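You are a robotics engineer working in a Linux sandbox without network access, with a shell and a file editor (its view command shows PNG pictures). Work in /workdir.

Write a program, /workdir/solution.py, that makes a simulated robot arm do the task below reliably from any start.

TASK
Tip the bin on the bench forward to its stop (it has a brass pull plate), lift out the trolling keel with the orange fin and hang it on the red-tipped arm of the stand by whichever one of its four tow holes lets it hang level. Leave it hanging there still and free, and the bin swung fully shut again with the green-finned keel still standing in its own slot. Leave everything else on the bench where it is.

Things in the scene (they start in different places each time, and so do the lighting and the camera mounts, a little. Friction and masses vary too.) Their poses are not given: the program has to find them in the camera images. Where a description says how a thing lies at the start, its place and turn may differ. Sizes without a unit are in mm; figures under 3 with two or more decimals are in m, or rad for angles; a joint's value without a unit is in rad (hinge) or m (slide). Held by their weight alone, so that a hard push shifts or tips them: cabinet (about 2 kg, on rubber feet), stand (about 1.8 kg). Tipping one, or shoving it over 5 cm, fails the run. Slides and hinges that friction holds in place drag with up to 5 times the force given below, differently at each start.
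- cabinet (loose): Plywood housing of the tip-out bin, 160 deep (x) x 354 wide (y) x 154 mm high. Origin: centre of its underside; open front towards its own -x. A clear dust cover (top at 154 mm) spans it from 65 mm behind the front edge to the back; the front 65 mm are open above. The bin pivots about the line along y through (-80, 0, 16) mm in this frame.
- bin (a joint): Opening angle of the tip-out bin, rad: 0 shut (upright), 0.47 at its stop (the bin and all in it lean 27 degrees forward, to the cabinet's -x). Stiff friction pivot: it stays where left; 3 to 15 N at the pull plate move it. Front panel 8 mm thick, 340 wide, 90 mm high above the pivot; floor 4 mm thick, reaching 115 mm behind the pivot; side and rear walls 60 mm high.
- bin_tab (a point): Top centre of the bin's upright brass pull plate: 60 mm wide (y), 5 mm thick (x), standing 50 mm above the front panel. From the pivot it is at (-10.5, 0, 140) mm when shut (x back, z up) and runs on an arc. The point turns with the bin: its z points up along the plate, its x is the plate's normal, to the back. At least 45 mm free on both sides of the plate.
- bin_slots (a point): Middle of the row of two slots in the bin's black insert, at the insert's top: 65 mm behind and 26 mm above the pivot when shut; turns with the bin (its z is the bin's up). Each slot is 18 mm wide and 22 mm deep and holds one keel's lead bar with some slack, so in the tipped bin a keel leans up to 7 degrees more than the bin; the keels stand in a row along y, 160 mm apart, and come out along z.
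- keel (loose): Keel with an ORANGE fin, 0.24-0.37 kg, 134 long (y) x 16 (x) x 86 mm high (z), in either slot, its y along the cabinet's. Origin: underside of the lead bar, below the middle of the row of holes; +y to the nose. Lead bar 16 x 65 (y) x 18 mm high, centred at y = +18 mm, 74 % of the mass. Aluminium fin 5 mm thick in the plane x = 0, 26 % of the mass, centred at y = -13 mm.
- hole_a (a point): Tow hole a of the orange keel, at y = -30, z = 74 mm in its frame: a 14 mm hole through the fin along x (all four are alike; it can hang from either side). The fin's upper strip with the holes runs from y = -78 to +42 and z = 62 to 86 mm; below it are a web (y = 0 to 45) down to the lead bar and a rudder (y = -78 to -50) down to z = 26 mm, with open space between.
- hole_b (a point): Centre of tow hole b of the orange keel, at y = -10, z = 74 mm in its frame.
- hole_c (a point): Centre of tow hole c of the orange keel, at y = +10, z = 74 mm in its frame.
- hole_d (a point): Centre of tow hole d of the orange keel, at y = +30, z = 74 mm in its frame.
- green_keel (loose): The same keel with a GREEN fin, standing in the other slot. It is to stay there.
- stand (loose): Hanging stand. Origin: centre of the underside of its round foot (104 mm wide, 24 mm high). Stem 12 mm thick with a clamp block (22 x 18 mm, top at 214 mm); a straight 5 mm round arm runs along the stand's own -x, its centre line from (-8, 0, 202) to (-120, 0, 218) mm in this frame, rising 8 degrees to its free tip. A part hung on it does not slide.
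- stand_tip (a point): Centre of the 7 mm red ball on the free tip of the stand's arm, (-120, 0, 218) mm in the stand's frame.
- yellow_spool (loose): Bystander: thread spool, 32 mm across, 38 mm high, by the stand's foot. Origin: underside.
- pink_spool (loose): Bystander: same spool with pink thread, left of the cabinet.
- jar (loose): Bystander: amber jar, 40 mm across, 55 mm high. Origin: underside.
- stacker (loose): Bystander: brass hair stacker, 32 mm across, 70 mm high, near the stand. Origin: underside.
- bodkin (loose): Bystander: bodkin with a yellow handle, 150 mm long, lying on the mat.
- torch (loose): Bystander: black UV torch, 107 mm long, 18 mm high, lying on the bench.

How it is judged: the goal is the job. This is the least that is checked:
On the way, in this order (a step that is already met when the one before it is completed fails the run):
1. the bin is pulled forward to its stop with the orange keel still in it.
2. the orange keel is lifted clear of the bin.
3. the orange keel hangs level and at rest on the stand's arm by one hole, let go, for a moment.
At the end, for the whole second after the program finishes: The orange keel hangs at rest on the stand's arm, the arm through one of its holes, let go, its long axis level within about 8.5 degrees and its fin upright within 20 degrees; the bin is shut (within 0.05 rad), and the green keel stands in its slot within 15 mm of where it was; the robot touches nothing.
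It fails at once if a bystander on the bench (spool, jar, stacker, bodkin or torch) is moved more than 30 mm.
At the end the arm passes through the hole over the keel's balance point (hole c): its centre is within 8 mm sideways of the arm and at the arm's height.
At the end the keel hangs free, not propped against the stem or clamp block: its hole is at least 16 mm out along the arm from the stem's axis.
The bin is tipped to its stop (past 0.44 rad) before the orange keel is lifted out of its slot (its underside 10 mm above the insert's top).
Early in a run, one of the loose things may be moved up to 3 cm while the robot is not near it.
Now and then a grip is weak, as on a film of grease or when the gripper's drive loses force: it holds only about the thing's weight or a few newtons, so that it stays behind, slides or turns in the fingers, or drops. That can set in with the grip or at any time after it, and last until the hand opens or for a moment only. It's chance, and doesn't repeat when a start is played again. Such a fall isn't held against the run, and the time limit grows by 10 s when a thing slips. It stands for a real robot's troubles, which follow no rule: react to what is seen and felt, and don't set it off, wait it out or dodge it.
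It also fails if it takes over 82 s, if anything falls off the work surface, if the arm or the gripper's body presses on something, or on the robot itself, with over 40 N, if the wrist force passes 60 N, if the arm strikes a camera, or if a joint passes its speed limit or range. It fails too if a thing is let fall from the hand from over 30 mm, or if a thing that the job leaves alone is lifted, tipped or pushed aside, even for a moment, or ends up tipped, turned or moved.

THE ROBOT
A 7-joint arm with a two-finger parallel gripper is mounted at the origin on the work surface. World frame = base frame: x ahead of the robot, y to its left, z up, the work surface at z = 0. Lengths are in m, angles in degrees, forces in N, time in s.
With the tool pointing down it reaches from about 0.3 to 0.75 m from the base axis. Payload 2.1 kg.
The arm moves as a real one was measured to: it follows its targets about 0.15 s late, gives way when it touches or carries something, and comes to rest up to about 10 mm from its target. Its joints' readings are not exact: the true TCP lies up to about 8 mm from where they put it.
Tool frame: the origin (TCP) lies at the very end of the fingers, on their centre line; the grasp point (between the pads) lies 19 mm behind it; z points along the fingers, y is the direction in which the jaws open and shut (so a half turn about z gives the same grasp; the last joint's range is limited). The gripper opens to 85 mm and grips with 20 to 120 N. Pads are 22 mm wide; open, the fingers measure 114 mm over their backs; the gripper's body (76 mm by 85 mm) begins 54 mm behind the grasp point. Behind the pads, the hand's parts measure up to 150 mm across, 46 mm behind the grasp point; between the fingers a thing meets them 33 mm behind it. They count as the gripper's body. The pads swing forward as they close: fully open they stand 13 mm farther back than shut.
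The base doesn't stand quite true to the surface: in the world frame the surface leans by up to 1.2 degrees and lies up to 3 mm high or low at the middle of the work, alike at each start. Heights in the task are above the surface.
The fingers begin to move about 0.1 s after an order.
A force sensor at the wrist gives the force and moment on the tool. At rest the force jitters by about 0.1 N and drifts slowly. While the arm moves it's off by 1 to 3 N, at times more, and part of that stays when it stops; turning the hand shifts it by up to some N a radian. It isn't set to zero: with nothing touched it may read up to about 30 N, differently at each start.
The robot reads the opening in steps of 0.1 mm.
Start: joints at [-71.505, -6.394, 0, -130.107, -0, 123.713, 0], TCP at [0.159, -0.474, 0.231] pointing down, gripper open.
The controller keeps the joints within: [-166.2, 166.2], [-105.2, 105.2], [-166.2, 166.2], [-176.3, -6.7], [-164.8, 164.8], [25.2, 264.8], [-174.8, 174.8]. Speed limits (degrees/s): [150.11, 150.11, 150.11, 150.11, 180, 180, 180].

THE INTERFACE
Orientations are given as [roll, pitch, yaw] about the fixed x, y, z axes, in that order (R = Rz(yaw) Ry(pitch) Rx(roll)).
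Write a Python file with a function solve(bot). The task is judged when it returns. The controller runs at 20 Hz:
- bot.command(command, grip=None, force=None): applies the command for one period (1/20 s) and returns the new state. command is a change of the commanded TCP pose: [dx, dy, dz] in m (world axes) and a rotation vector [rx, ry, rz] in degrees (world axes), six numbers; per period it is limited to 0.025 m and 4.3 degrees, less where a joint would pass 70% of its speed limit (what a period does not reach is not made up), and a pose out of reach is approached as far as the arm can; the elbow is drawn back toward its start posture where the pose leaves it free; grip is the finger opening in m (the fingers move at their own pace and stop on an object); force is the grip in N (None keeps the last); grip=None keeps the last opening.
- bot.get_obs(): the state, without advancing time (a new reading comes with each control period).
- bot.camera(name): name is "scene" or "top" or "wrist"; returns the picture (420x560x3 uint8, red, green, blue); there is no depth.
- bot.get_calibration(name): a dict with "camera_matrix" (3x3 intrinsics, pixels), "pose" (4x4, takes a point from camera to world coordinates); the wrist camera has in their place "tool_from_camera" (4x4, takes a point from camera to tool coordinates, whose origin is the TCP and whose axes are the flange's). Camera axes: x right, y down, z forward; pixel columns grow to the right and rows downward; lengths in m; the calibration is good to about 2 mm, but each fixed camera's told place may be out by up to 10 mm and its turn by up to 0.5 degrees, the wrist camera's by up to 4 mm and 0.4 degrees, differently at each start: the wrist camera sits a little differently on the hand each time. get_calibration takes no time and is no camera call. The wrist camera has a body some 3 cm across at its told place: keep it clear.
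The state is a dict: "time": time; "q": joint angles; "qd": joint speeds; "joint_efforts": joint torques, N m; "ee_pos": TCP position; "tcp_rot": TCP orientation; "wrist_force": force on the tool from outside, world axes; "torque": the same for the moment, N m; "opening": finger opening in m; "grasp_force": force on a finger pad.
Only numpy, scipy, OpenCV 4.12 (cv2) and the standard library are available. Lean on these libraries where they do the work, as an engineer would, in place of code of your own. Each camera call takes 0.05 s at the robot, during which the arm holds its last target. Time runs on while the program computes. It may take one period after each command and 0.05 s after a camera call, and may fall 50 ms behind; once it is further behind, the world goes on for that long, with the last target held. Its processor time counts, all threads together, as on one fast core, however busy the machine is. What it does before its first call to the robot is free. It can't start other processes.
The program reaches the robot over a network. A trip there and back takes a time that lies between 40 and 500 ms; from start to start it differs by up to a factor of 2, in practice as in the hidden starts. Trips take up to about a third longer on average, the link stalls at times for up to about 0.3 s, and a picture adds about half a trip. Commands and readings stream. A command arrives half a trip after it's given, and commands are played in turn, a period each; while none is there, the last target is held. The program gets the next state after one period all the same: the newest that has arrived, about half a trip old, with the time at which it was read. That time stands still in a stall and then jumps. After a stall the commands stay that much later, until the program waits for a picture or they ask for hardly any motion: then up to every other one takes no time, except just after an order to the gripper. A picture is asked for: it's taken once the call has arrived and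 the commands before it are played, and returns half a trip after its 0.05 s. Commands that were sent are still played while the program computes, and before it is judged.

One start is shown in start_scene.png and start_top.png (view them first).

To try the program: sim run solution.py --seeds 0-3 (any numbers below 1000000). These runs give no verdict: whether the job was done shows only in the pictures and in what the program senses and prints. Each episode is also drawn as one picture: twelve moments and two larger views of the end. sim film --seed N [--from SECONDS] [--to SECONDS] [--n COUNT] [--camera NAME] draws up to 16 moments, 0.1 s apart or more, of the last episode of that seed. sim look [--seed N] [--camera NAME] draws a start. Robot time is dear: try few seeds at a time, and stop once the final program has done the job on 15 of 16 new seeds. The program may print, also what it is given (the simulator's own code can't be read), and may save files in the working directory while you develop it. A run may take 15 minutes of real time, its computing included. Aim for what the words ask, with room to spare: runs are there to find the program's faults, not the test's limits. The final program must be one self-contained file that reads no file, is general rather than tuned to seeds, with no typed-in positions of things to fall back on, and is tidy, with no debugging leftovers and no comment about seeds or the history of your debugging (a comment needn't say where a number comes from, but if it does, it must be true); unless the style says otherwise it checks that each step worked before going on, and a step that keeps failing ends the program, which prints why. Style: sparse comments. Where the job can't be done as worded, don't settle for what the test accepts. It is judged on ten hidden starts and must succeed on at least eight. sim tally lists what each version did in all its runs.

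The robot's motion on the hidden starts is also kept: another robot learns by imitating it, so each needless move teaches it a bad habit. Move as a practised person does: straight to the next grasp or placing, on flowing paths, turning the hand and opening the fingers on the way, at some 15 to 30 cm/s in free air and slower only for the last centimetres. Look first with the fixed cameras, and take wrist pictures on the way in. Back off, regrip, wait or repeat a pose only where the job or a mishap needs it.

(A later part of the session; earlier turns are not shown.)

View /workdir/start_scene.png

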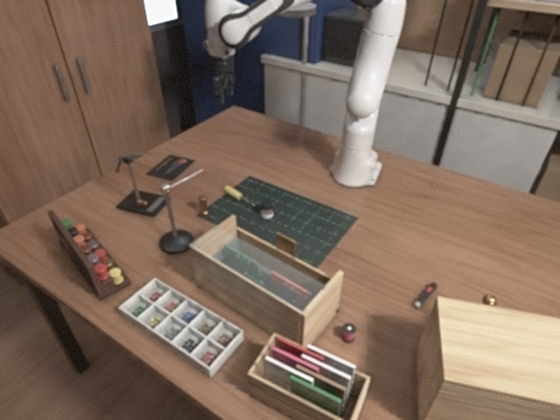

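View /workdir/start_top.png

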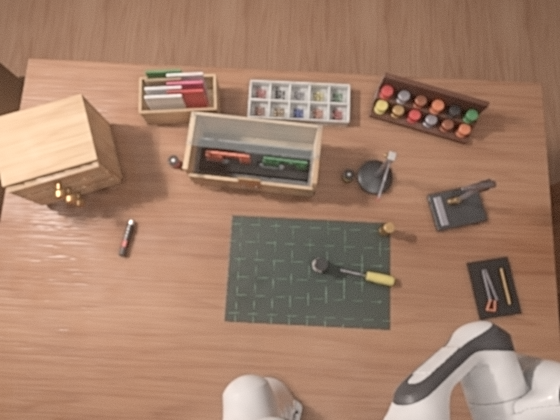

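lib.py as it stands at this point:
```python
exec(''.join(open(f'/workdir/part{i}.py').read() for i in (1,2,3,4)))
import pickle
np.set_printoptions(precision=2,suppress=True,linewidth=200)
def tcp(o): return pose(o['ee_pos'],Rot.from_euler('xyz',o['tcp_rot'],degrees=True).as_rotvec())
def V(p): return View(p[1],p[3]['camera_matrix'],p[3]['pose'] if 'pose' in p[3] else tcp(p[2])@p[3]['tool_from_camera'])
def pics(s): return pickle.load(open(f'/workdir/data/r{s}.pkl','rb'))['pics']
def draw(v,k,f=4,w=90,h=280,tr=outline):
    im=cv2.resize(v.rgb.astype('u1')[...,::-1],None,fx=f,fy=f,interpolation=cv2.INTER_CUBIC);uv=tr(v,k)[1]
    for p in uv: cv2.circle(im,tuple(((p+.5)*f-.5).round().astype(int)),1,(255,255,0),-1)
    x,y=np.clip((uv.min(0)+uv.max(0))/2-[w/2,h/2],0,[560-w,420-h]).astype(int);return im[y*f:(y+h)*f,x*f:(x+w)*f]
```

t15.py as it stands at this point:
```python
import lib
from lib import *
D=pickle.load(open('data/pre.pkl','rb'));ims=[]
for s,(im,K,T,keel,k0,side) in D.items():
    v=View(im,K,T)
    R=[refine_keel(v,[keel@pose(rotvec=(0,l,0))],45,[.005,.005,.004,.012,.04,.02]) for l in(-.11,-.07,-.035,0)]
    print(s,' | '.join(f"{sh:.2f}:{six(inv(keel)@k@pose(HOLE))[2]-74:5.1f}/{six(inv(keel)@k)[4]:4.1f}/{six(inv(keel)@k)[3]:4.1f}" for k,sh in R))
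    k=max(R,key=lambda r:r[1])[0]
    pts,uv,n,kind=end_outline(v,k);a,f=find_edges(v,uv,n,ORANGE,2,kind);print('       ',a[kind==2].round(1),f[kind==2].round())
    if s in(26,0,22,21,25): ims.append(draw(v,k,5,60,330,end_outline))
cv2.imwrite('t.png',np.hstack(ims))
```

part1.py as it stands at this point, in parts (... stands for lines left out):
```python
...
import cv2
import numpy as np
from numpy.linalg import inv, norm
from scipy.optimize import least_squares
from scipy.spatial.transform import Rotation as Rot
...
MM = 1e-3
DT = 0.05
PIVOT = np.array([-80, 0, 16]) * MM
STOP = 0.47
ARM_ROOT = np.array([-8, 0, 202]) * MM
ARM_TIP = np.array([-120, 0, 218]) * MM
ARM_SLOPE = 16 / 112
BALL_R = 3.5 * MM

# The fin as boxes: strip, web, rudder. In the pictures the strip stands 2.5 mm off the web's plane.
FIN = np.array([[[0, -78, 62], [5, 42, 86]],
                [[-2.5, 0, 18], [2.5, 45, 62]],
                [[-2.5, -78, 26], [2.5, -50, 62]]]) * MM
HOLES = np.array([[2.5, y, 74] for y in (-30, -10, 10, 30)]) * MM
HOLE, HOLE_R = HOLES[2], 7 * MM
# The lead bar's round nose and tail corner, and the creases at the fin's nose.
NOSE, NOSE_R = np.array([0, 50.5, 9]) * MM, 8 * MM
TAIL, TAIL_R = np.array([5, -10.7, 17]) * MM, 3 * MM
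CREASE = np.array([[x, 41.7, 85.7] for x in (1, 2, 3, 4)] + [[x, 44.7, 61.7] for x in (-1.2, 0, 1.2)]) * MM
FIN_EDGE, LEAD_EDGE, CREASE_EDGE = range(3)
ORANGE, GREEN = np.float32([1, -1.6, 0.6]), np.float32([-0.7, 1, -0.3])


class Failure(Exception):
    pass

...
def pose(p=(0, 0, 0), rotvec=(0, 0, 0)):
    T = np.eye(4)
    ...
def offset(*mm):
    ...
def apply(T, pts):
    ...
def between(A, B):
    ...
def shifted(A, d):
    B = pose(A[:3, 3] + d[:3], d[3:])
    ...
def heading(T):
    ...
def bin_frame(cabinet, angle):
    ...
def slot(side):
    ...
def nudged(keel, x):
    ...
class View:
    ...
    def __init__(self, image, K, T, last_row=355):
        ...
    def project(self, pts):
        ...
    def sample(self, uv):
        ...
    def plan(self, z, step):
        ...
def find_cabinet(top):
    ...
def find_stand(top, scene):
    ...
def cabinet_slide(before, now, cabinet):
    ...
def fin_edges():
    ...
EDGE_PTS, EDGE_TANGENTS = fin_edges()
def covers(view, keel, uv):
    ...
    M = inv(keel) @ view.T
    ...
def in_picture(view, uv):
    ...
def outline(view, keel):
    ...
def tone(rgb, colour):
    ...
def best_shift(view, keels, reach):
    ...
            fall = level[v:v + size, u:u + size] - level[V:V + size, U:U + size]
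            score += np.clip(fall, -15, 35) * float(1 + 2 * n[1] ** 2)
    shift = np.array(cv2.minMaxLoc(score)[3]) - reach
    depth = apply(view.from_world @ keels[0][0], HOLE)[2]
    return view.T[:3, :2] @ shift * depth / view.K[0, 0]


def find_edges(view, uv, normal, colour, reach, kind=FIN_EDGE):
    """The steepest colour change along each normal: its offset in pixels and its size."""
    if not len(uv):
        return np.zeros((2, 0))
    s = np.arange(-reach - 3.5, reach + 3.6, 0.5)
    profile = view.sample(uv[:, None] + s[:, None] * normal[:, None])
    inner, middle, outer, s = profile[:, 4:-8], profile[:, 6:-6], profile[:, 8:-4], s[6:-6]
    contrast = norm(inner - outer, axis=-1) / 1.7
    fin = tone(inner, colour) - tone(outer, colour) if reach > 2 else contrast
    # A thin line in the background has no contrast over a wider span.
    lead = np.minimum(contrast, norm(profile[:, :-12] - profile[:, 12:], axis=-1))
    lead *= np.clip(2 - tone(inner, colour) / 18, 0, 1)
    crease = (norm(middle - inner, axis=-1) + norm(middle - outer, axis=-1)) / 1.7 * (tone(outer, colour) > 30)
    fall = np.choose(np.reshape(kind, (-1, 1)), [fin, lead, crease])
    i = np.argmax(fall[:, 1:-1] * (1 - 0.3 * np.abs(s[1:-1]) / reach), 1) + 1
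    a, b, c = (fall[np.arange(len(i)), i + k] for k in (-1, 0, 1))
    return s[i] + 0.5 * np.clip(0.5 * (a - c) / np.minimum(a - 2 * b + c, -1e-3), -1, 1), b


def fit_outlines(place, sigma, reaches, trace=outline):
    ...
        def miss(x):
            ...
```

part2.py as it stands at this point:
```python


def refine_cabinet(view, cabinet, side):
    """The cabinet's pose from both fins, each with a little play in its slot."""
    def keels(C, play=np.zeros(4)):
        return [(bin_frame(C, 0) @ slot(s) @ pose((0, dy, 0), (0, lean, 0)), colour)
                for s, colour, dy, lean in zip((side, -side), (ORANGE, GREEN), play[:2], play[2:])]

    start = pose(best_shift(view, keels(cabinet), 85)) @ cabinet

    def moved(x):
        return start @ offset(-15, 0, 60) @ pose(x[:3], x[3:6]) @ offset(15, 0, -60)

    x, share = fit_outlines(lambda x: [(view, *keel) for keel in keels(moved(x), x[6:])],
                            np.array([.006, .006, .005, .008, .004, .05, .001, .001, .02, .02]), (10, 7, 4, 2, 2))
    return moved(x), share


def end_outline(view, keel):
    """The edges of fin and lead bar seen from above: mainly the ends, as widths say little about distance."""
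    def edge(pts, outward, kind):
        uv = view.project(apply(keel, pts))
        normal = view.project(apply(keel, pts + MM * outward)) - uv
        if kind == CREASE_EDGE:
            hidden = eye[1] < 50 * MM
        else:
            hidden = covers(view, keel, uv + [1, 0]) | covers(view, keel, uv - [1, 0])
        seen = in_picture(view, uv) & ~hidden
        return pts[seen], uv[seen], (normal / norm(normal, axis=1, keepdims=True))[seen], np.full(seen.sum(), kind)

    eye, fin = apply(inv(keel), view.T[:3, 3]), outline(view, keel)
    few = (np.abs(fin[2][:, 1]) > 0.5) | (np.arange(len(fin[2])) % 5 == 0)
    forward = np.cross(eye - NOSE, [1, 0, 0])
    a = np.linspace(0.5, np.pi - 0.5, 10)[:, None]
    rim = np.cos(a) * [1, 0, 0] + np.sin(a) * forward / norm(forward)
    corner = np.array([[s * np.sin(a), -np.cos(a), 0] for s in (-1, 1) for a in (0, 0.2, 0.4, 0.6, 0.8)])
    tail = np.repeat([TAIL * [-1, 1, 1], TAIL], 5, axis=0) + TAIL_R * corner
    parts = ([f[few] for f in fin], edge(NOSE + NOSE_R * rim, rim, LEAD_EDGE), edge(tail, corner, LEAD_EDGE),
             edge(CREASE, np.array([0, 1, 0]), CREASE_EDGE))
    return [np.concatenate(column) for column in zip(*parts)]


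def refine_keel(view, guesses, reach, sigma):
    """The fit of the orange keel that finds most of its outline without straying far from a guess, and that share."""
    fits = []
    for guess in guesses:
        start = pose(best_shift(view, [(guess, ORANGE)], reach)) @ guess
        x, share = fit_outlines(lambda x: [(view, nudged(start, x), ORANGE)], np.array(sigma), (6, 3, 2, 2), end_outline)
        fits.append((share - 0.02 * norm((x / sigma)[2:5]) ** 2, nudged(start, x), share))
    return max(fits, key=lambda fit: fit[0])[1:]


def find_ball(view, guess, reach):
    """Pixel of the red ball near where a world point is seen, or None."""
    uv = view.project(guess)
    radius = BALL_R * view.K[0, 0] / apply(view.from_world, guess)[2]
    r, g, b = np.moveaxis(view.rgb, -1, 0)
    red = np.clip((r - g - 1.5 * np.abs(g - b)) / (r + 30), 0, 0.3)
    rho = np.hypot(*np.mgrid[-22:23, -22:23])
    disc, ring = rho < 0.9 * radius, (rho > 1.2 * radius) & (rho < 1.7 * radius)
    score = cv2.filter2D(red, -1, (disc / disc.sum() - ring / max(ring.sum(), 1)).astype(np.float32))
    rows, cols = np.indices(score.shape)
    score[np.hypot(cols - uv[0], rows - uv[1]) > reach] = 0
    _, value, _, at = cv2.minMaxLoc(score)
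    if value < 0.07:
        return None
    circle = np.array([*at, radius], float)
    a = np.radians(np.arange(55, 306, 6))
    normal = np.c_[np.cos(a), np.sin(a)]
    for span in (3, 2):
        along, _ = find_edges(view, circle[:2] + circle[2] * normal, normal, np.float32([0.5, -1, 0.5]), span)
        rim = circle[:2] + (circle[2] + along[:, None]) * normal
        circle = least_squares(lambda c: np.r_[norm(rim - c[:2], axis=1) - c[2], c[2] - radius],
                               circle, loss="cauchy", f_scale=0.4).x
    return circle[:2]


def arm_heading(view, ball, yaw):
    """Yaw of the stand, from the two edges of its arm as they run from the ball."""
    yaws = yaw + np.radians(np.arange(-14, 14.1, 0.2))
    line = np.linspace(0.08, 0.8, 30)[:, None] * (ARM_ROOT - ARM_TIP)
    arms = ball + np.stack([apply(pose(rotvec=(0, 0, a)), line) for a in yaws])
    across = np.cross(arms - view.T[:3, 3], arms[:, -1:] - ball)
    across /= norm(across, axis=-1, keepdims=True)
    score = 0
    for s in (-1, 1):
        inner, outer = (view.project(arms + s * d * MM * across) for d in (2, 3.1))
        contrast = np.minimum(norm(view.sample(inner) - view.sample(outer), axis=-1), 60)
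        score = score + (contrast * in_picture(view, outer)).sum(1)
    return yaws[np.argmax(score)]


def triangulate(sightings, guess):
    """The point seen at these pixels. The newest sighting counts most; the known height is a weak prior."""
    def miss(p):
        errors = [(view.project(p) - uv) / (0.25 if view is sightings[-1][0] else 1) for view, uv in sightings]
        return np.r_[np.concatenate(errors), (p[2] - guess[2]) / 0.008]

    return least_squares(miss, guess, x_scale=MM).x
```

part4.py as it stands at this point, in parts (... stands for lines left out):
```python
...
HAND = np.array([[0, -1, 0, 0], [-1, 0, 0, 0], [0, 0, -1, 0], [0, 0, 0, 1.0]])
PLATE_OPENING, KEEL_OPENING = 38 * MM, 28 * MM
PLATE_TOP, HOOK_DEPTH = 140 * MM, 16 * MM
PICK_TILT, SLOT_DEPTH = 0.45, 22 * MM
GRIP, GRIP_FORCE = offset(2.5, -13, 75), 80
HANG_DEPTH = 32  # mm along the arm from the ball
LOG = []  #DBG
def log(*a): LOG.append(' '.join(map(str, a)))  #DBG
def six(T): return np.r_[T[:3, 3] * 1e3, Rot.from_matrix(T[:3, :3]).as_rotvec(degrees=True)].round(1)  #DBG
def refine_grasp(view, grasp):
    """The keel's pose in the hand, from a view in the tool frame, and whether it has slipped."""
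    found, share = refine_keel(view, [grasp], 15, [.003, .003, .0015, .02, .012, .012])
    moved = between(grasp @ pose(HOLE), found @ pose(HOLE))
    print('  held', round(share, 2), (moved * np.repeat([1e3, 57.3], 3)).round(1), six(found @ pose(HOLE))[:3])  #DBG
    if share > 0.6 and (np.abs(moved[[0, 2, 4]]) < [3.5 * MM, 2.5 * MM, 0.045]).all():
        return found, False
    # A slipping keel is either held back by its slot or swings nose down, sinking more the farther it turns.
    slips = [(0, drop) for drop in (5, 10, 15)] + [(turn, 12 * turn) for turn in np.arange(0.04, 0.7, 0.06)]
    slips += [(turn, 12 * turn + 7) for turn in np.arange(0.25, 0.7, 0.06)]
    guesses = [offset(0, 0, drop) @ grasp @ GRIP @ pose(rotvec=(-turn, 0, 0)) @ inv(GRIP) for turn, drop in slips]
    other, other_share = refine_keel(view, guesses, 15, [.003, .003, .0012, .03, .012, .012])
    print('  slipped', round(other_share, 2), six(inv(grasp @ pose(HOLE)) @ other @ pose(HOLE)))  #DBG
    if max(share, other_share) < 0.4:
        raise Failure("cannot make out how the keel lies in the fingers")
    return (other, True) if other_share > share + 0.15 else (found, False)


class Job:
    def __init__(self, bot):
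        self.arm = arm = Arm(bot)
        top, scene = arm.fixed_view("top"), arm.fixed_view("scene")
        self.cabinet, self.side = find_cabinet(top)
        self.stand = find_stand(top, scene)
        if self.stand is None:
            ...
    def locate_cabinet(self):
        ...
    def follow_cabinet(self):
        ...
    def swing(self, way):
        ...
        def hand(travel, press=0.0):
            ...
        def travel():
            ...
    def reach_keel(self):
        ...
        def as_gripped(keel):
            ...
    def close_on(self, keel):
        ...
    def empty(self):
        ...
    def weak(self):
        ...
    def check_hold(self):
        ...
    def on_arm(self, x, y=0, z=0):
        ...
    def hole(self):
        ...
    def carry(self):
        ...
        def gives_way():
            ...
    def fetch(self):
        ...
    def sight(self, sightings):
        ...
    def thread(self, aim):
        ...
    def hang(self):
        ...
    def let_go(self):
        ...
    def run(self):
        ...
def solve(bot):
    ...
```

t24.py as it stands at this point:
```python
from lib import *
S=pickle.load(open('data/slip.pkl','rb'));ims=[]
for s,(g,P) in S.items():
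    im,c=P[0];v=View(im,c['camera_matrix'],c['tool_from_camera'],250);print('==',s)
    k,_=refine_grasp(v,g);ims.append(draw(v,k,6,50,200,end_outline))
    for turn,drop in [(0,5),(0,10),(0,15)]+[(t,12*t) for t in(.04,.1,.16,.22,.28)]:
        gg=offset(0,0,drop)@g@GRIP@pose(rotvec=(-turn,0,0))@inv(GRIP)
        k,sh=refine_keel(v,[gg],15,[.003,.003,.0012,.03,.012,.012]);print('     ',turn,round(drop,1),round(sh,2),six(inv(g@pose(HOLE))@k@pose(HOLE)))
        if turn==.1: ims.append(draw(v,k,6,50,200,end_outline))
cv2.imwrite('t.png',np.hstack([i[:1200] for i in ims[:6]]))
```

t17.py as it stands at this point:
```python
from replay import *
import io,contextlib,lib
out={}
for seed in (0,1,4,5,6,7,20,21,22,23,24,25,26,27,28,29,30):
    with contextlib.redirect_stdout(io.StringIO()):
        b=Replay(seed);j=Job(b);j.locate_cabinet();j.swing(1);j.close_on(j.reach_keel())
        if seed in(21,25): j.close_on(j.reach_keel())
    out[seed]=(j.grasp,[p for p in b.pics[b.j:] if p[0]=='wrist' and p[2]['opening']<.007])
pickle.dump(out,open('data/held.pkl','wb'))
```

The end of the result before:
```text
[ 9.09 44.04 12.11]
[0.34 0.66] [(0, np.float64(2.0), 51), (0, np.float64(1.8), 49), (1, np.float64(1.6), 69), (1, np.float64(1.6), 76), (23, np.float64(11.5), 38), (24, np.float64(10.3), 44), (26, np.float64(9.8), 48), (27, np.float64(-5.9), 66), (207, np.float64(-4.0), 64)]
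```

```bash
cd /workdir && cp part1.py part1.bak; cp part2.py part2.bak; cp part4.py part4.bak; python3 - <<'E'
def edit(f):
    global p,name
    if name: open(name,'w').write(p)
    name=f
    if f: p=open(f).read()
name=None
def r(a,b):
    global p
    assert a in p,a
    p=p.replace(a,b)
def span(a,b,new):
    global p
    p=p[:p.index(a)]+new+p[p.index(b):]
edit('part1.py')
r("# The lead bar's round nose and tail corner, and the creases","# The lead bar's round nose, tail corner and dark eyes, and the creases")
r("CREASE = np","EYES = np.array([[x, 44, 12] for x in (-9.4, -8.8, 8.8, 9.4)]) * MM\nCREASE = np")
r("FIN_EDGE, LEAD_EDGE, CREASE_EDGE = range(3)","FIN_EDGE, LEAD_EDGE, CREASE_EDGE, DARK_SPOT = range(4)")
span("def find_edges","    i = np.argmax(fall[:, 1:-1]",'''def edge_strength(view, uv, normal, colour, kind, fine):
    """How much each row of pixel positions looks like its kind of edge."""
    far_in, inner, middle, outer, far_out = (view.sample(uv + s * normal[:, None]) for s in (-4, -1, 0, 1, 4))
    contrast = norm(inner - outer, axis=-1) / 1.7
    fin = contrast if fine else tone(inner, colour) - tone(outer, colour)
    # A thin line in the background has no contrast over a wider span.
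    lead = np.minimum(contrast, norm(far_in - far_out, axis=-1)) * np.clip(2 - tone(inner, colour) / 18, 0, 1)
    crease = (norm(middle - inner, axis=-1) + norm(middle - outer, axis=-1)) / 1.7 * (tone(outer, colour) > 30)
    spot = (np.minimum(far_in, far_out) - (inner + outer) / 2).mean(-1)
    return np.choose(np.reshape(kind, (-1, 1)), [fin, lead, crease, spot])


def find_edges(view, uv, normal, colour, reach, kind=FIN_EDGE):
    """The strongest edge along each normal: its offset in pixels and its strength."""
    if not len(uv):
        return np.zeros((2, 0))
    s = np.arange(-reach - 0.5, reach + 0.6, 0.5)
    fall = edge_strength(view, uv[:, None] + s[:, None] * normal[:, None], normal, colour, kind, fine=reach <= 2)
''')
edit('part2.py')
r("hidden = eye[1] < 50 * MM","hidden = ~covers(view, keel, uv - [0, 3]) | ((pts[:, 2] < HOLE[2]) & (eye[1] < pts[:, 1]))")
r("edge(CREASE, np.array([0, 1, 0]), CREASE_EDGE))","edge(CREASE, AHEAD, CREASE_EDGE), edge(EYES, AHEAD, DARK_SPOT))")
r("def refine_keel(view, guesses, reach, sigma):","def refine_keel(view, guesses, reach, sigma, trace=end_outline):")
r("(6, 3, 2, 2), end_outline)","(6, 3, 2, 2), trace)")
edit('part1.py')
r("# The lead bar's round","AHEAD = np.array([0, 1, 0])\n# The lead bar's round")
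edit('part4.py')
span("def refine_grasp","class Job",'''def refine_grasp(view, grasp):
    """The keel's pose in the hand, from a view in the tool frame, and how far it has turned in the fingers."""
    grasp = pose(best_shift(view, [(grasp, ORANGE)], 16) * [0, 1, 0]) @ grasp
    slides, best = np.arange(-8, 8.1, 0.25) * MM, (-np.inf,)
    for turn in np.arange(-0.03, 0.6, 0.012):
        # A slipping keel swings nose down about the pads, and sinks a little as it does.
        keel = offset(0, 0, 14 * max(turn, 0)) @ grasp @ GRIP @ pose(rotvec=(-turn, 0, 0)) @ inv(GRIP)
        edges = end_outline(view, keel)
        pts, _, normal, kind = (column[np.abs(edges[2][:, 1]) > 0.5] for column in edges)
        if len(pts):
            uv = view.project(apply(keel, pts[:, None] + slides[:, None] * AHEAD))
            support = np.clip(edge_strength(view, uv, normal, ORANGE, kind, fine=False) - 10, -6, 20).sum(0)
            score = support - 150 * abs(turn) - (slides / MM) ** 2
            if score.max() > best[0]:
                best = score.max(), turn, keel @ pose(slides[np.argmax(score)] * AHEAD)
    score, turn, keel = best
    x, share = fit_outlines(lambda x: [(view, nudged(keel, x), ORANGE)],
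                            np.array([.002, .001, .001, .01, .012, .012]), (3, 2, 2), end_outline)
    print('  held', round(score), round(turn, 3), round(share, 2), six(inv(grasp @ pose(HOLE)) @ nudged(keel, x) @ pose(HOLE)), six(nudged(keel, x) @ pose(HOLE))[:3])  #DBG
    if share < 0.25:
        raise Failure("cannot make out how the keel lies in the fingers")
    return nudged(keel, x), turn


''')
edit(None)
E
python3 t17.py; cat > t24.py <<'E'
from lib import *
import time
S=pickle.load(open('data/slip.pkl','rb'));H=pickle.load(open('data/held.pkl','rb'));ims=[]
for s,(g,P) in H.items():
    print('==',s)
    for p in P[:2]: t=time.time();refine_grasp(View(p[1],p[3]['camera_matrix'],p[3]['tool_from_camera'],250),g)
print(time.time()-t)
for s,(g,P) in S.items():
  print('== slipped',s)
  for im,c in P:
    v=View(im,c['camera_matrix'],c['tool_from_camera'],250)
    k,_=refine_grasp(v,g)
  ims.append(draw(v,k,6,50,200,end_outline))
cv2.imwrite('t.png',np.hstack([i[:1200] for i in ims[:6]]))
E
sed -i 's/29,30)/29,30,31,101,105,106,107,200,206,207)/; s/27,28,29/27,29/' t17.py; python3 t17.py; python3 t24.py
```

View /workdir/t.png

```text
== 0
  held 422 -0.006 0.73 [0.5 0.3 0.5 0.7 0.5 0.1] [-23.5  -1.9 -12.3]
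  held 440 -0.018 0.74 [0.4 0.2 0.2 0.8 0.2 0.3] [-23.5  -1.8 -12. ]
== 1
  held 308 -0.006 0.89 [ 0.2  0.6  0.   0.4 -0.   0.1] [-22.3   2.   -5.3]
  held 257 -0.006 0.81 [ 0.3  0.5 -0.   0.5  0.  -0.1] [-22.3   1.9  -5.3]
== 4
  held 516 0.006 0.75 [-0.2  0.2  0.  -0.1  0.  -0.2] [-22.8  -0.2 -17.6]
  held 490 -0.006 0.76 [-0.1  0.1 -0.2 -0.   0.  -0.1] [-22.8  -0.2 -17.4]
== 5
  held 337 0.006 0.68 [-0.2  0.2 -0.3 -0.3 -0.2  0. ] [-20.4  -1.5 -20. ]
  held 406 0.006 0.74 [-0.1  0.1 -0.5 -0.2 -0.1 -0.1] [-20.4  -1.6 -19.8]
== 6
  held 321 -0.006 0.75 [ 0.5  0.2 -0.3  0.3  0.3  0.3] [-22.7  -1.9 -18.7]
  held 272 -0.006 0.66 [ 0.4  0.6 -0.2 -0.2  0.1  0.3] [-23.1  -1.8 -18.9]
== 7
  held 493 -0.006 0.79 [ 0.   0.6  0.2 -0.1  0.1  0.2] [-20.8   0.7 -16.9]
  held 415 -0.006 0.64 [-0.3  0.4 -0.6  0.   0.1 -0.2] [-20.7   1.  -16.1]
== 20
  held 404 -0.006 0.75 [ 0.1  0.1 -0.4  0.3  0.2  0.2] [-21.5  -0.8 -17.5]
  held 415 -0.006 0.68 [0.2 0.3 0.1 0.2 0.1 0.3] [-21.5  -0.9 -18. ]
== 21
  held 321 0.078 0.7 [-0.1  1.1 -3.2 -4.5 -0.3  0.2] [-21.7  -0.6 -16.5]
  held 364 0.078 0.72 [-0.3  1.1 -3.5 -4.5 -0.3 -0. ] [-21.7  -0.4 -16.2]
== 22
  held 527 0.114 0.7 [-0.2 -0.3 -4.8 -7.  -0.   0.2] [-24.3  -0.9  -8.5]
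  held 566 0.114 0.68 [-0.3 -0.2 -4.5 -7.1  0.  -0. ] [-24.3  -0.8  -8.7]
== 23
  held 457 -0.006 0.76 [ 0.1  0.3 -0.1  0.2 -0.1 -0.2] [-20.9  -0.8 -18.1]
  held 378 -0.006 0.66 [ 0.1  0.3 -0.3  0.2 -0.  -0.2] [-20.9  -0.8 -17.8]
== 24
  held 232 -0.018 0.69 [-0.5  0.9  0.6  0.9  0.  -0.2] [-22.6   3.2  -5. ]
  held 232 -0.018 0.75 [-0.5  0.9  0.6  0.7 -0.1 -0.1] [-22.6   3.2  -5. ]
== 25
  held 366 -0.018 0.66 [-0.1 -0.8 -0.   0.9  0.1  0.2] [-19.2   2.1 -21.2]
  held 376 -0.006 0.56 [ 0.1 -0.1 -0.4  0.1  0.3  0.3] [-20.    1.9 -21. ]
== 26
  held 490 -0.006 0.75 [ 0.  -0.1  0.1  0.2  0.2 -0.2] [-23.5  -0.  -14.2]
  held 465 -0.006 0.8 [-0.4 -0.   0.1  0.2 -0.2 -0.3] [-23.6   0.4 -14.2]
== 27
  held 396 -0.006 0.74 [ 0.4  0.1  0.1 -0.1  0.1  0.1] [-20.5  -2.8 -19.9]
  held 351 -0.006 0.57 [ 0.3 -0.1  0.3  0.1  0.2 -0.1] [-20.3  -2.7 -20.1]
== 28
  held 389 -0.006 0.76 [ 0.2 -1.2 -0.1  0.2  0.2  0.1] [-21.7   1.6 -15.5]
  held 356 -0.006 0.59 [ 0.2 -1.   0.1  0.3  0.3  0.1] [-21.8   1.5 -15.8]
== 29
  held 349 0.006 0.72 [ 0.4  0.  -0.3 -0.1  0.5  0.2] [-20.   -0.7 -20.9]
  held 395 0.006 0.69 [-0.   0.1 -0.1 -0.1  0.4 -0.2] [-20.   -0.3 -21.1]
== 30
  held 341 -0.03 0.74 [-0.2 -0.8  0.7  2.1  0.  -0.2] [-23.   -0.5 -13.6]
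  held 385 -0.03 0.73 [-0.  -0.8  1.   2.   0.1  0. ] [-23.   -0.7 -13.9]
== 200
  held 665 -0.006 0.8 [0.5 0.2 0.2 0.5 0.1 0.4] [-22.5   0.6 -10.2]
  held 656 -0.006 0.81 [-0.   0.1  0.   0.4 -0.3  0.1] [-22.5   1.1 -10. ]
== 207
  held 142 -0.018 0.63 [-0.1  1.3  0.3  1.2  0.1  0.1] [-23.3   1.6  -5.8]
  held 137 -0.018 0.98 [-0.2  1.2  0.5  0.9  0.1 -0.1] [-23.3   1.7  -6. ]
0.1435074806213379
== slipped 200
  held 352 0.09 0.52 [-0.4 -4.1 -3.2 -5.8  0.2  0.1] [-18.3   1.9  -6.7]
== slipped 207
  held 138 -0.006 0.59 [-0.1 -1.   0.1  0.4  0.1 -0.1] [-21.    2.3  -6.3]
== slipped 21
  held 321 0.078 0.7 [-0.1  1.1 -3.2 -4.5 -0.3  0.2] [-21.7  -0.6 -16.5]
  held 364 0.078 0.72 [-0.3  1.1 -3.5 -4.5 -0.3 -0. ] [-21.7  -0.4 -16.2]
  held 425 0.078 0.82 [-0.1  1.2 -2.9 -4.6 -0.4  0.2] [-21.7  -0.5 -16.8]
== slipped 22
  held 527 0.114 0.7 [-0.2 -0.3 -4.8 -7.  -0.   0.2] [-24.3  -0.9  -8.5]
  held 566 0.114 0.68 [-0.3 -0.2 -4.5 -7.1  0.  -0. ] [-24.3  -0.8  -8.7]
Traceback (most recent call last):
  File "/workdir/t17.py", line 6, in <module>
    b=Replay(seed);j=Job(b);j.locate_cabinet();j.swing(1);j.close_on(j.reach_keel())
                                               ~~~~~~~^^^
  File "<string>", line 649, in swing
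lib.Failure: the bin does not reach the end of its travel
Traceback (most recent call last):
  File "/workdir/t17.py", line 6, in <module>
    b=Replay(seed);j=Job(b);j.locate_cabinet();j.swing(1);j.close_on(j.reach_keel())
                                               ~~~~~~~^^^
  File "<string>", line 649, in swing
lib.Failure: the bin does not reach the end of its travel
```

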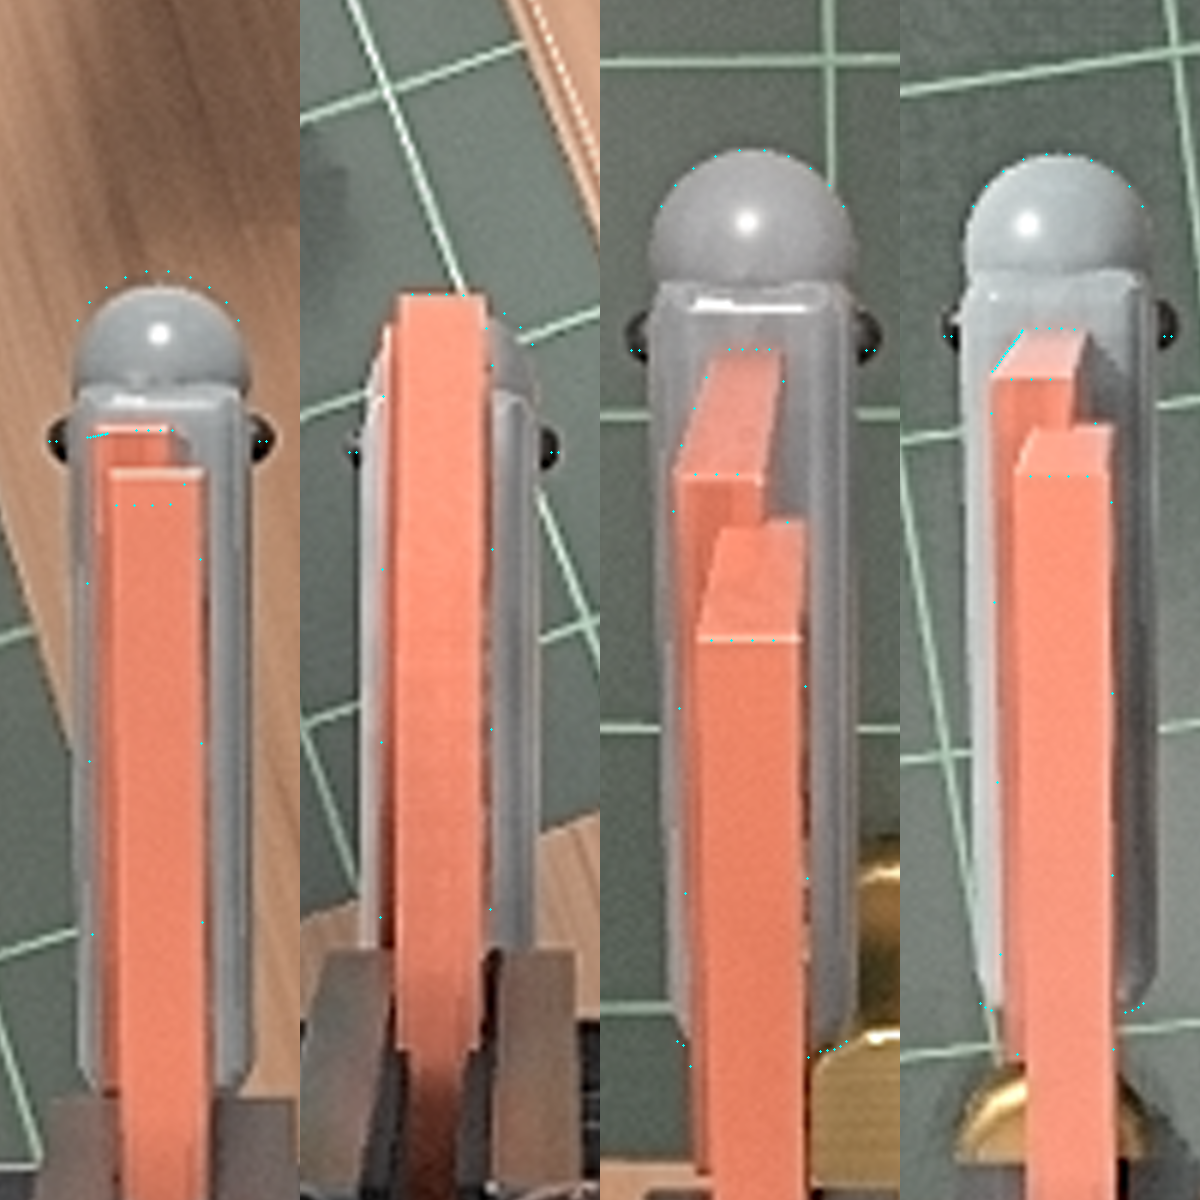

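```bash
cd /workdir && python3 - <<'E'
p=open('part2.py').read()
a="    few = (np.abs(fin[2][:, 1]) > 0.5) | (np.arange(len(fin[2])) % 5 == 0)\n"
assert a in p
p=p.replace(a,"""    apart = np.unique(np.rint(fin[1] / 2) @ [1, 1000], return_index=True)[1]
    few = apart[(np.abs(fin[2][apart, 1]) > 0.5) | (apart % 5 == 0)]
""")
open('part2.py','w').write(p)
E
sed -i 's/j.swing(1);//' t17.py; sed -i 's/;j.close_on(j.reach_keel())$/;j.close_on(j.reach_keel())/' t17.py; python3 t17.py; python3 t24.py | cut -c1-110 | awk '/==/{printf "\n%s ",$0;next}{printf "| %s %s %s %s %s %s ",$2,$3,$4,$(NF-2),$(NF-1),$NF}'; python3 t24.py | tail -12; python3 t15.py | grep '|'
```

View /workdir/t.png

```text

== 0 | 423 -0.018 0.72 [-23.5 -1.7 -12.4] | 444 -0.018 0.78 -1.8 -12. ] 
== 1 | 307 -0.006 0.9 [-22.3 2. -5.6] | 257 -0.006 0.82 [-22.3 1.9 -5.6] 
== 4 | 512 -0.006 0.78 [-22.8 -0.2 -17.5] | 489 -0.006 0.77 [-22.8 -0.2 -17.4] 
== 5 | 328 0.006 0.63 [-20.3 -1.4 -19.4] | 410 0.006 0.74 [-20.3 -1.6 -19.7] 
== 6 | 324 -0.006 0.66 [-22.8 -1.8 -18.7] | 278 -0.006 0.72 -1.8 -19. ] 
== 7 | 492 -0.006 0.79 [-20.8 0.7 -16.9] | 415 -0.006 0.64 1.1 -16. ] 
== 20 | 399 -0.006 0.75 [-21.5 -0.8 -17.4] | 412 -0.006 0.71 [-21.5 -0.8 -17.9] 
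== 21 | 331 0.078 0.69 [-21.7 -0.6 -16.7] | 367 0.078 0.73 [-21.7 -0.4 -16.2] 
== 22 | 424 0.114 0.62 [-24.3 -0.8 -7.6] | 479 0.114 0.68 [-24.3 -0.8 -8.1] 
== 23 | 452 -0.006 0.79 [-20.9 -0.7 -17.8] | 376 -0.018 0.63 [-20.8 -0.7 -16.8] 
== 24 | 223 -0.006 0.77 3.1 -5. ] | 239 -0.006 0.74 3.3 -5. ] 
== 25 | 352 -0.018 0.67 [-19.2 2.3 -21.4] | 375 0.006 0.68 [-20.2 1.9 -21.2] 
== 26 | 487 -0.006 0.72 0. -14. ] | 452 -0.006 0.74 [-23.4 0.4 -14.2] 
== 27 | 365 -0.006 0.65 [-20.5 -2.9 -19.8] | 319 -0.006 0.53 [-20.3 -2.8 -20.1] 
== 29 | 367 -0.018 0.5 [-19.2 -0.5 -20.5] | 419 0.006 0.83 [-19.8 -0.5 -21.2] 
== 30 | 307 -0.03 0.73 [-23. -0.5 -13.7] | 351 -0.03 0.7 [-23. -0.7 -13.8] 
== 31 | 461 -0.006 0.66 [-20.6 -3.4 -21.8] | 372 -0.006 0.6 -3.4 -22. ] 
== 101 | 161 -0.006 0.69 [-23.3 -0.8 -5.3] | 159 -0.018 0.63 [-23.3 -0.7 -5.8] 
== 105 | 368 -0.006 0.72 [-21.8 -3.8 -19.3] | 336 0.006 0.73 [-21.8 -3.9 -19.3] 
== 106 | 297 -0.006 0.69 [-22. -1.1 -15.8] | 325 -0.018 0.74 [-21.8 -1.1 -15.8] 
== 107 | 355 0.006 0.75 [-20.6 -1.4 -19.1] | 350 0.006 0.73 [-20.7 -1.3 -18.7] 
== 200 | 595 -0.006 0.82 [-22.5 0.6 -10.2] | 548 -0.006 0.75 0.9 -10. ] 
== 206 | 372 -0.006 0.63 [-21. 0.4 -15.3] | 371 -0.006 0.73 [-20.9 0.3 -15.5] 
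== 207 | 144 -0.018 0.6 [-23.3 1.4 -5.6] | 138 -0.018 0.98 [-23.3 1.7 -5.8] 0.14508414268493652
== slipped 200
  held 350 0.138 0.72 [-0.5 -2.8 -4.9 -7.9  0.1  0.1] [-19.6   2.   -5. ]
== slipped 207
  held 138 -0.006 0.6 [-0.6 -1.1  0.1  0.4  0.2  0.1] [-21.    2.9  -6.3]
== slipped 21
  held 321 0.078 0.68 [-0.1  1.1 -3.2 -4.5 -0.3  0.2] [-21.7  -0.5 -16.5]
  held 364 0.078 0.7 [-0.3  1.  -3.6 -4.4 -0.3  0. ] [-21.7  -0.4 -16.1]
  held 425 0.078 0.79 [-0.2  1.2 -2.9 -4.6 -0.4  0.1] [-21.7  -0.5 -16.8]
== slipped 22
  held 414 0.114 0.65 [-0.2 -0.2 -4.7 -7.  -0.   0.2] [-24.3  -0.9  -8.5]
  held 450 0.114 0.65 [-0.3 -0.2 -4.5 -7.1  0.  -0. ] [-24.3  -0.8  -8.7]
1 0.70: -2.0/-1.4/-0.2 | 0.70: -1.2/-1.1/-0.0 | 0.72: -1.0/-0.9/-0.0 | 0.68: -0.1/-0.7/ 0.0
20 0.69:  2.2/-2.0/ 0.0 | 0.70:  2.2/-1.7/ 0.0 | 0.72:  2.8/-1.6/ 0.2 | 0.37: -2.2/-0.3/-0.2
21 0.70:  1.1/-2.0/ 0.8 | 0.69:  1.2/-2.0/ 0.8 | 0.66:  1.4/-2.0/ 0.8 | 0.68:  1.2/-1.9/ 0.8
22 0.60:  2.1/-1.4/ 0.2 | 0.66:  2.1/-1.2/ 0.1 | 0.64:  1.9/-0.9/ 0.0 | 0.63:  1.9/-0.5/ 0.1
23 0.66:  1.4/-2.1/ 0.7 | 0.62:  1.3/-2.0/ 0.7 | 0.62:  1.4/-1.7/ 0.6 | 0.60:  1.4/-1.6/ 0.7
24 0.68: -1.3/-1.6/ 0.1 | 0.65: -0.9/-1.4/ 0.2 | 0.67: -0.8/-1.3/ 0.2 | 0.66: -0.8/-1.2/ 0.2
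25 0.53: -4.5/-3.6/ 0.1 | 0.70: -3.1/-1.8/ 0.8 | 0.72: -3.1/-1.9/ 0.8 | 0.68: -3.1/-1.7/ 0.8
26 0.64:  1.8/-1.6/ 0.4 | 0.62:  1.7/-1.4/ 0.3 | 0.63:  1.7/-1.4/ 0.3 | 0.38: -3.1/-0.5/ 0.0
0 0.52:  2.5/-1.2/ 0.2 | 0.51:  2.1/-1.1/ 0.1 | 0.54:  2.1/-0.8/ 0.1 | 0.34: -2.5/-0.9/-0.2
4 0.62: -0.6/-1.8/-0.3 | 0.79:  1.7/-1.6/ 0.2 | 0.83:  1.8/-1.5/ 0.2 | 0.81:  1.7/-1.5/ 0.2
5 0.62: -1.8/-2.3/ 0.5 | 0.67: -1.6/-2.1/ 0.6 | 0.54: -1.6/-2.1/ 0.6 | 0.50: -1.8/ 0.4/ 0.4
6 0.68:  1.9/-1.9/ 0.5 | 0.73:  1.9/-1.8/ 0.5 | 0.71:  2.0/-1.8/ 0.6 | 0.69:  1.9/-1.6/ 0.5
7 0.80:  1.7/-1.7/ 0.1 | 0.81:  1.6/-1.7/ 0.1 | 0.82:  1.8/-1.6/ 0.1 | 0.76:  1.5/-1.3/ 0.0
awk: cmd. line:1: (FILENAME=- FNR=73) fatal: attempt to access field -1
```

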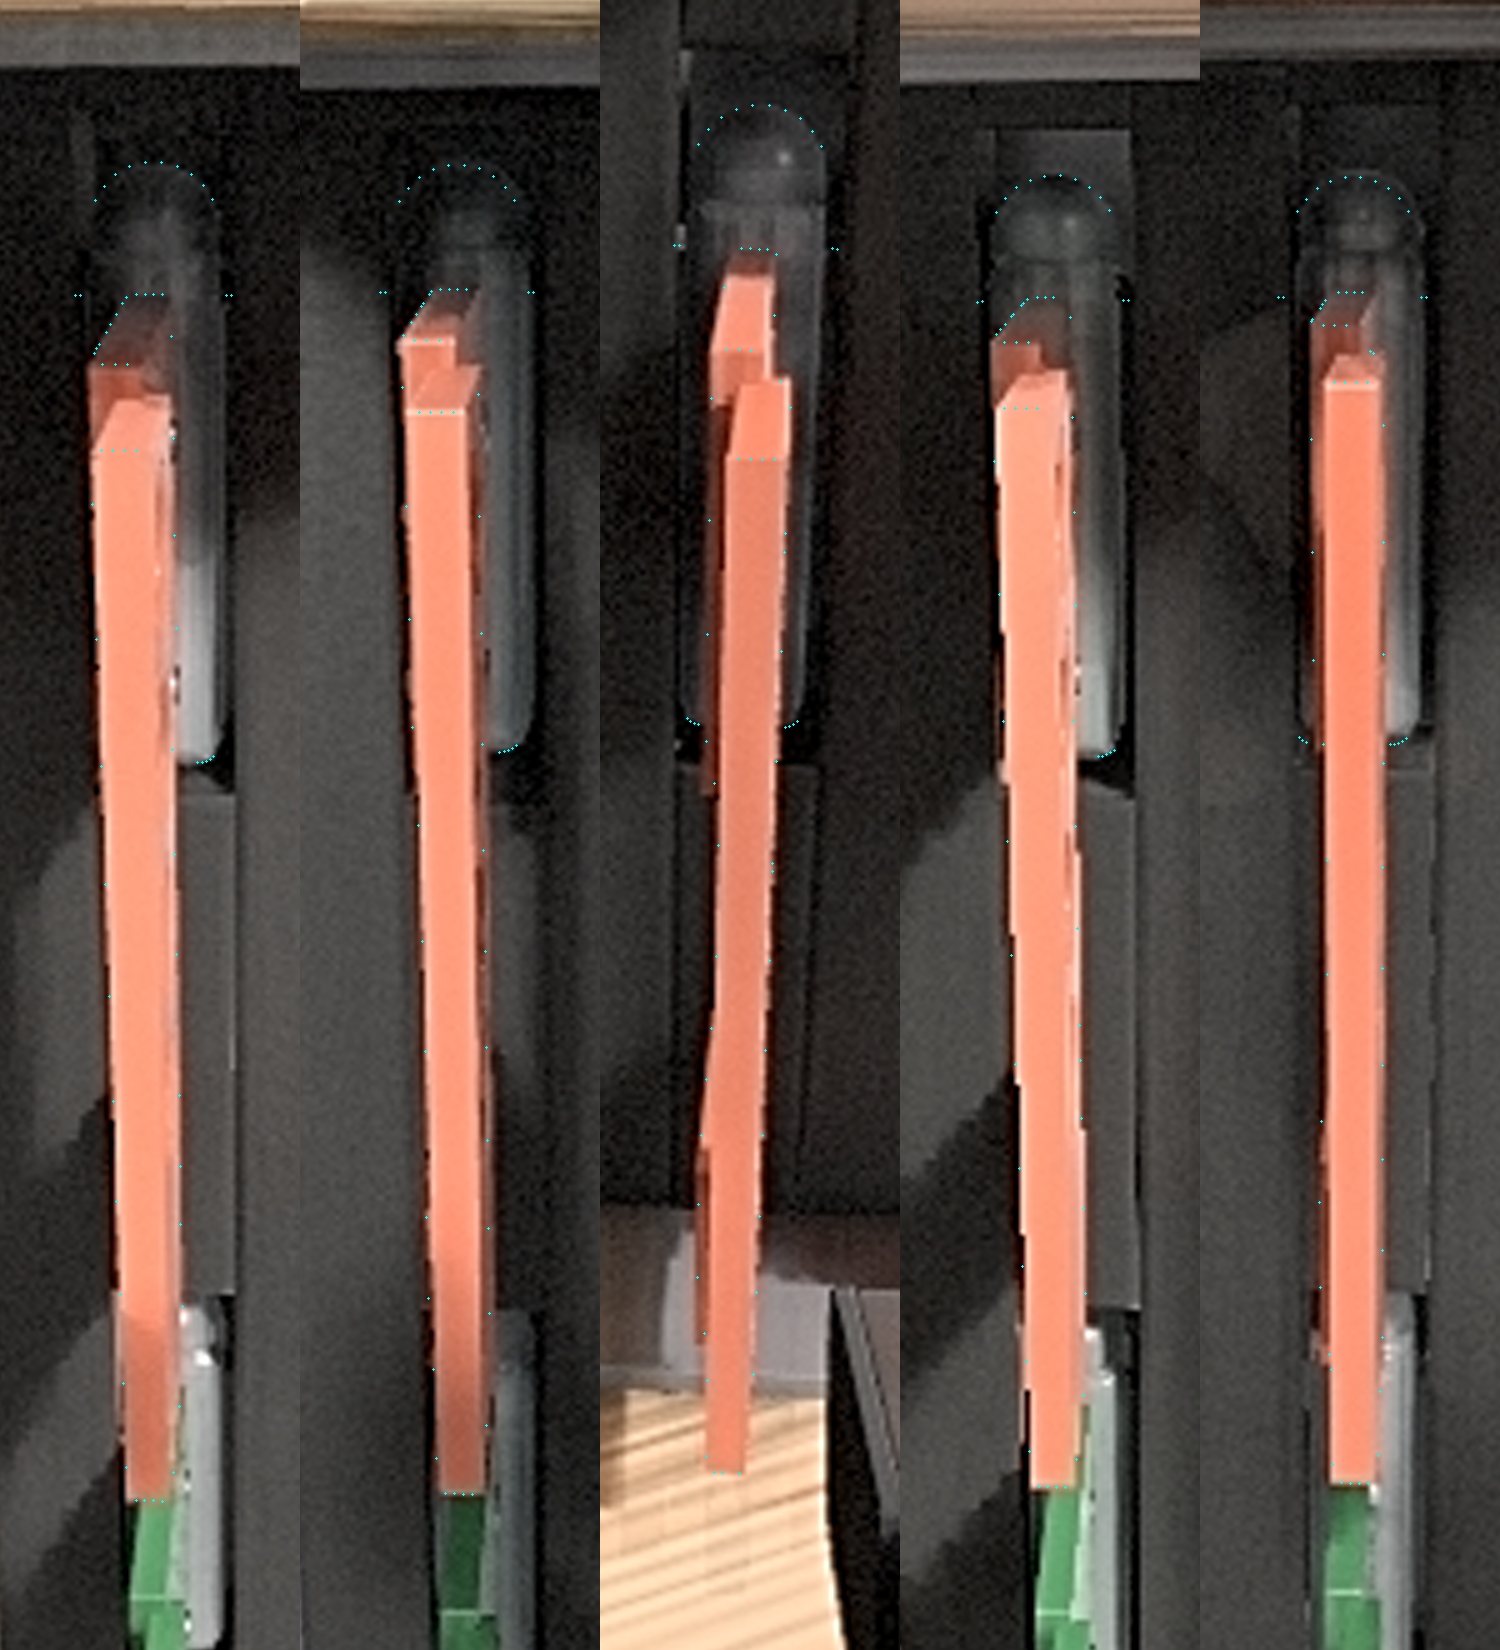

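```bash
cd /workdir && cat > t27.py <<'E'
from lib import *
import io,contextlib
H=pickle.load(open('data/held.pkl','rb'))
for s,(g,P) in H.items():
    d=pickle.load(open(f'data/r{s}.pkl','rb'));p=P[-1]
    with contextlib.redirect_stdout(io.StringIO()): held,_=refine_grasp(View(p[1],p[3]['camera_matrix'],p[3]['tool_from_camera'],250),g)
    i=next(i for i in range(p[4],len(d['log'])) if d['log'][i][1]==KEEL_OPENING);keel=tcp(d['log'][i][2])@held
    v=V(next(q for q in d['pics'] if q[0]=='wrist' and q[4]>i))
    o=f'{s:4d}'
    for name,gs in(('1',[keel]),('3',[nudged(keel,np.r_[0,0,0,0,0,a]) for a in(-.15,0,.15)])):
        k,sh=refine_keel(v,gs,40,[.004,.004,.002,.08,.1,.1],outline)
        line=np.array([[2.5,y,86] for y in range(-40,40,3)])*MM
        cov=(tone(v.sample(v.project(apply(k,line))[None]),ORANGE)>45).mean()
        o+=f' | {sh:.2f} cov {cov:.2f} pitch {k[2,1]:5.2f} {six(inv(keel@pose(HOLE))@k@pose(HOLE))}'
    far=refine_keel(v,[keel@offset(-45,0,0)],15,[.004,.004,.002,.08,.1,.1],outline)[1]
    print(o,round(far,2))
E
python3 t27.py
```

```text
   0 | 0.62 cov 1.00 pitch  0.04 [-0.3 -2.6 -0.8  2.4 -2.9 -0.1] | 0.63 cov 1.00 pitch -0.01 [ 0.  -0.9  1.  -0.8 -2.3  0.4] 0.16
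   1 | 0.83 cov 1.00 pitch -0.01 [-0.3  1.2  0.6 -0.9 -2.5 -1.9] | 0.83 cov 1.00 pitch -0.01 [-0.3  1.2  0.6 -0.9 -2.5 -1.9] 0.33
   4 | 0.50 cov 1.00 pitch  0.04 [  0.4 -10.8   4.1   2.4  -1.   -0.7] | 0.68 cov 1.00 pitch  0.01 [ 0.8 -2.5  0.7  0.6 -4.2 -0.4] 0.14
   5 | 0.38 cov 1.00 pitch -0.07 [ 3.6 -0.   3.  -3.9  1.7  0.2] | 0.81 cov 1.00 pitch -0.01 [ 2.3  0.5  4.6 -0.7 -5.1  2.1] 0.12
   6 | 0.61 cov 1.00 pitch  0.08 [ 1.4 -6.3  2.3  5.2 -2.  -0.7] | 0.66 cov 1.00 pitch  0.03 [ 1.5 -3.3 -0.9  2.3 -2.5 -0.7] 0.29
   7 | 0.62 cov 1.00 pitch -0.00 [ 0.5 -1.6  0.7  0.4 -3.3  1.1] | 0.68 cov 1.00 pitch  0.01 [ 0.3 -2.5 -1.   1.  -3.   0.9] 0.16
  20 | 0.47 cov 1.00 pitch -0.06 [ 0.3 -1.6  4.2 -3.8 -1.2  0.5] | 0.59 cov 1.00 pitch  0.00 [ 0.4 -0.8  0.5 -0.5 -3.3  0.4] 0.17
  21 | 0.57 cov 1.00 pitch  0.01 [ 0.6 -5.3 -0.9  2.4 -2.2  2.7] | 0.57 cov 1.00 pitch  0.01 [ 0.6 -5.3 -0.9  2.4 -2.2  2.7] 0.18
  22 | 0.61 cov 1.00 pitch -0.00 [-0.3 -1.5 -1.  -0.  -0.9  1.5] | 0.63 cov 1.00 pitch -0.01 [-0.2 -1.5 -1.1 -0.2 -0.7  1.4] 0.44
  23 | 0.57 cov 1.00 pitch  0.03 [ 1.3 -3.6 -1.5  1.2 -2.   2.2] | 0.61 cov 1.00 pitch -0.00 [ 1.5 -1.7  1.6 -0.5 -2.4  2.4] 0.2
  24 | 0.76 cov 1.00 pitch -0.03 [ 0.1  0.6  0.9 -1.8  0.4 -2.4] | 0.77 cov 1.00 pitch -0.01 [ 0.1  0.8  0.8 -0.5  0.2 -2.5] 0.33
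  25 | 0.65 cov 1.00 pitch  0.02 [ 0.5 -1.2  4.   1.1 -4.2  2.3] | 0.65 cov 1.00 pitch  0.02 [ 0.5 -1.2  4.   1.1 -4.2  2.3] 0.21
  26 | 0.62 cov 1.00 pitch  0.05 [ 0.8 -4.5  0.7  2.5 -1.7 -1.7] | 0.68 cov 1.00 pitch -0.03 [ 1.4 -0.3  1.4 -1.9 -3.7 -1.5] 0.11
  27 | 0.57 cov 1.00 pitch  0.08 [ 1.6 -5.1  0.3  4.4 -2.8  1.9] | 0.59 cov 1.00 pitch  0.07 [ 1.6 -4.9  0.5  4.  -2.7  1.9] 0.17
  29 | 0.29 cov 1.00 pitch  0.01 [ 1.3 -3.2  0.5  0.4 -1.2  4.2] | 0.54 cov 1.00 pitch  0.04 [  2.1 -11.2   5.8   2.4   0.8   5.4] 0.2
  30 | 0.49 cov 0.96 pitch  0.03 [ 4.1 16.4 -8.4  1.5 -4.8 -3.1] | 0.62 cov 1.00 pitch -0.06 [ 3.7  3.   0.3 -3.2 -2.5 -3.4] 0.13
  31 | 0.93 cov 1.00 pitch -0.04 [ 9.4  3.9  4.5 -2.4 -2.7  2.1] | 0.93 cov 1.00 pitch -0.04 [ 9.4  3.9  4.5 -2.4 -2.7  2.1] 0.15
 101 | 0.78 cov 1.00 pitch -0.01 [ 0.5  0.5  1.4 -1.2 -0.   0.2] | 0.82 cov 1.00 pitch  0.01 [ 0.5  0.7  1.1 -0.3 -0.1  0.3] 0.41
 105 | 0.49 cov 1.00 pitch  0.06 [ 0.8 -5.5 -1.5  3.4 -2.7  3.8] | 0.49 cov 1.00 pitch  0.06 [ 0.8 -5.5 -1.5  3.4 -2.7  3.8] 0.15
 106 | 0.61 cov 1.00 pitch -0.04 [ 4.3  1.7  1.5 -2.7 -1.9 -0.4] | 0.63 cov 1.00 pitch -0.06 [ 4.5  2.3  0.9 -3.6 -1.5 -0.5] 0.2
 107 | 0.62 cov 1.00 pitch -0.05 [ 0.7 -5.2  1.7 -3.  -1.3  0. ] | 0.62 cov 1.00 pitch -0.05 [ 0.7 -5.2  1.7 -3.  -1.3  0. ] 0.21
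 200 | 0.67 cov 1.00 pitch  0.00 [ 1.9 -2.1 -1.3  0.2 -1.6  0. ] | 0.72 cov 1.00 pitch -0.01 [ 1.9 -2.  -1.1 -0.3 -1.3 -0. ] 0.15
 206 | 0.64 cov 1.00 pitch  0.05 [-0.4 -7.7  3.6  2.8 -1.2 -1. ] | 0.64 cov 1.00 pitch  0.05 [-0.4 -7.7  3.6  2.8 -1.2 -1. ] 0.13
 207 | 0.73 cov 1.00 pitch  0.04 [ 0.2  2.1  0.   2.3 -1.7 -2.9] | 0.73 cov 1.00 pitch  0.04 [ 0.2  2.1  0.   2.3 -1.7 -2.9] 0.37
```

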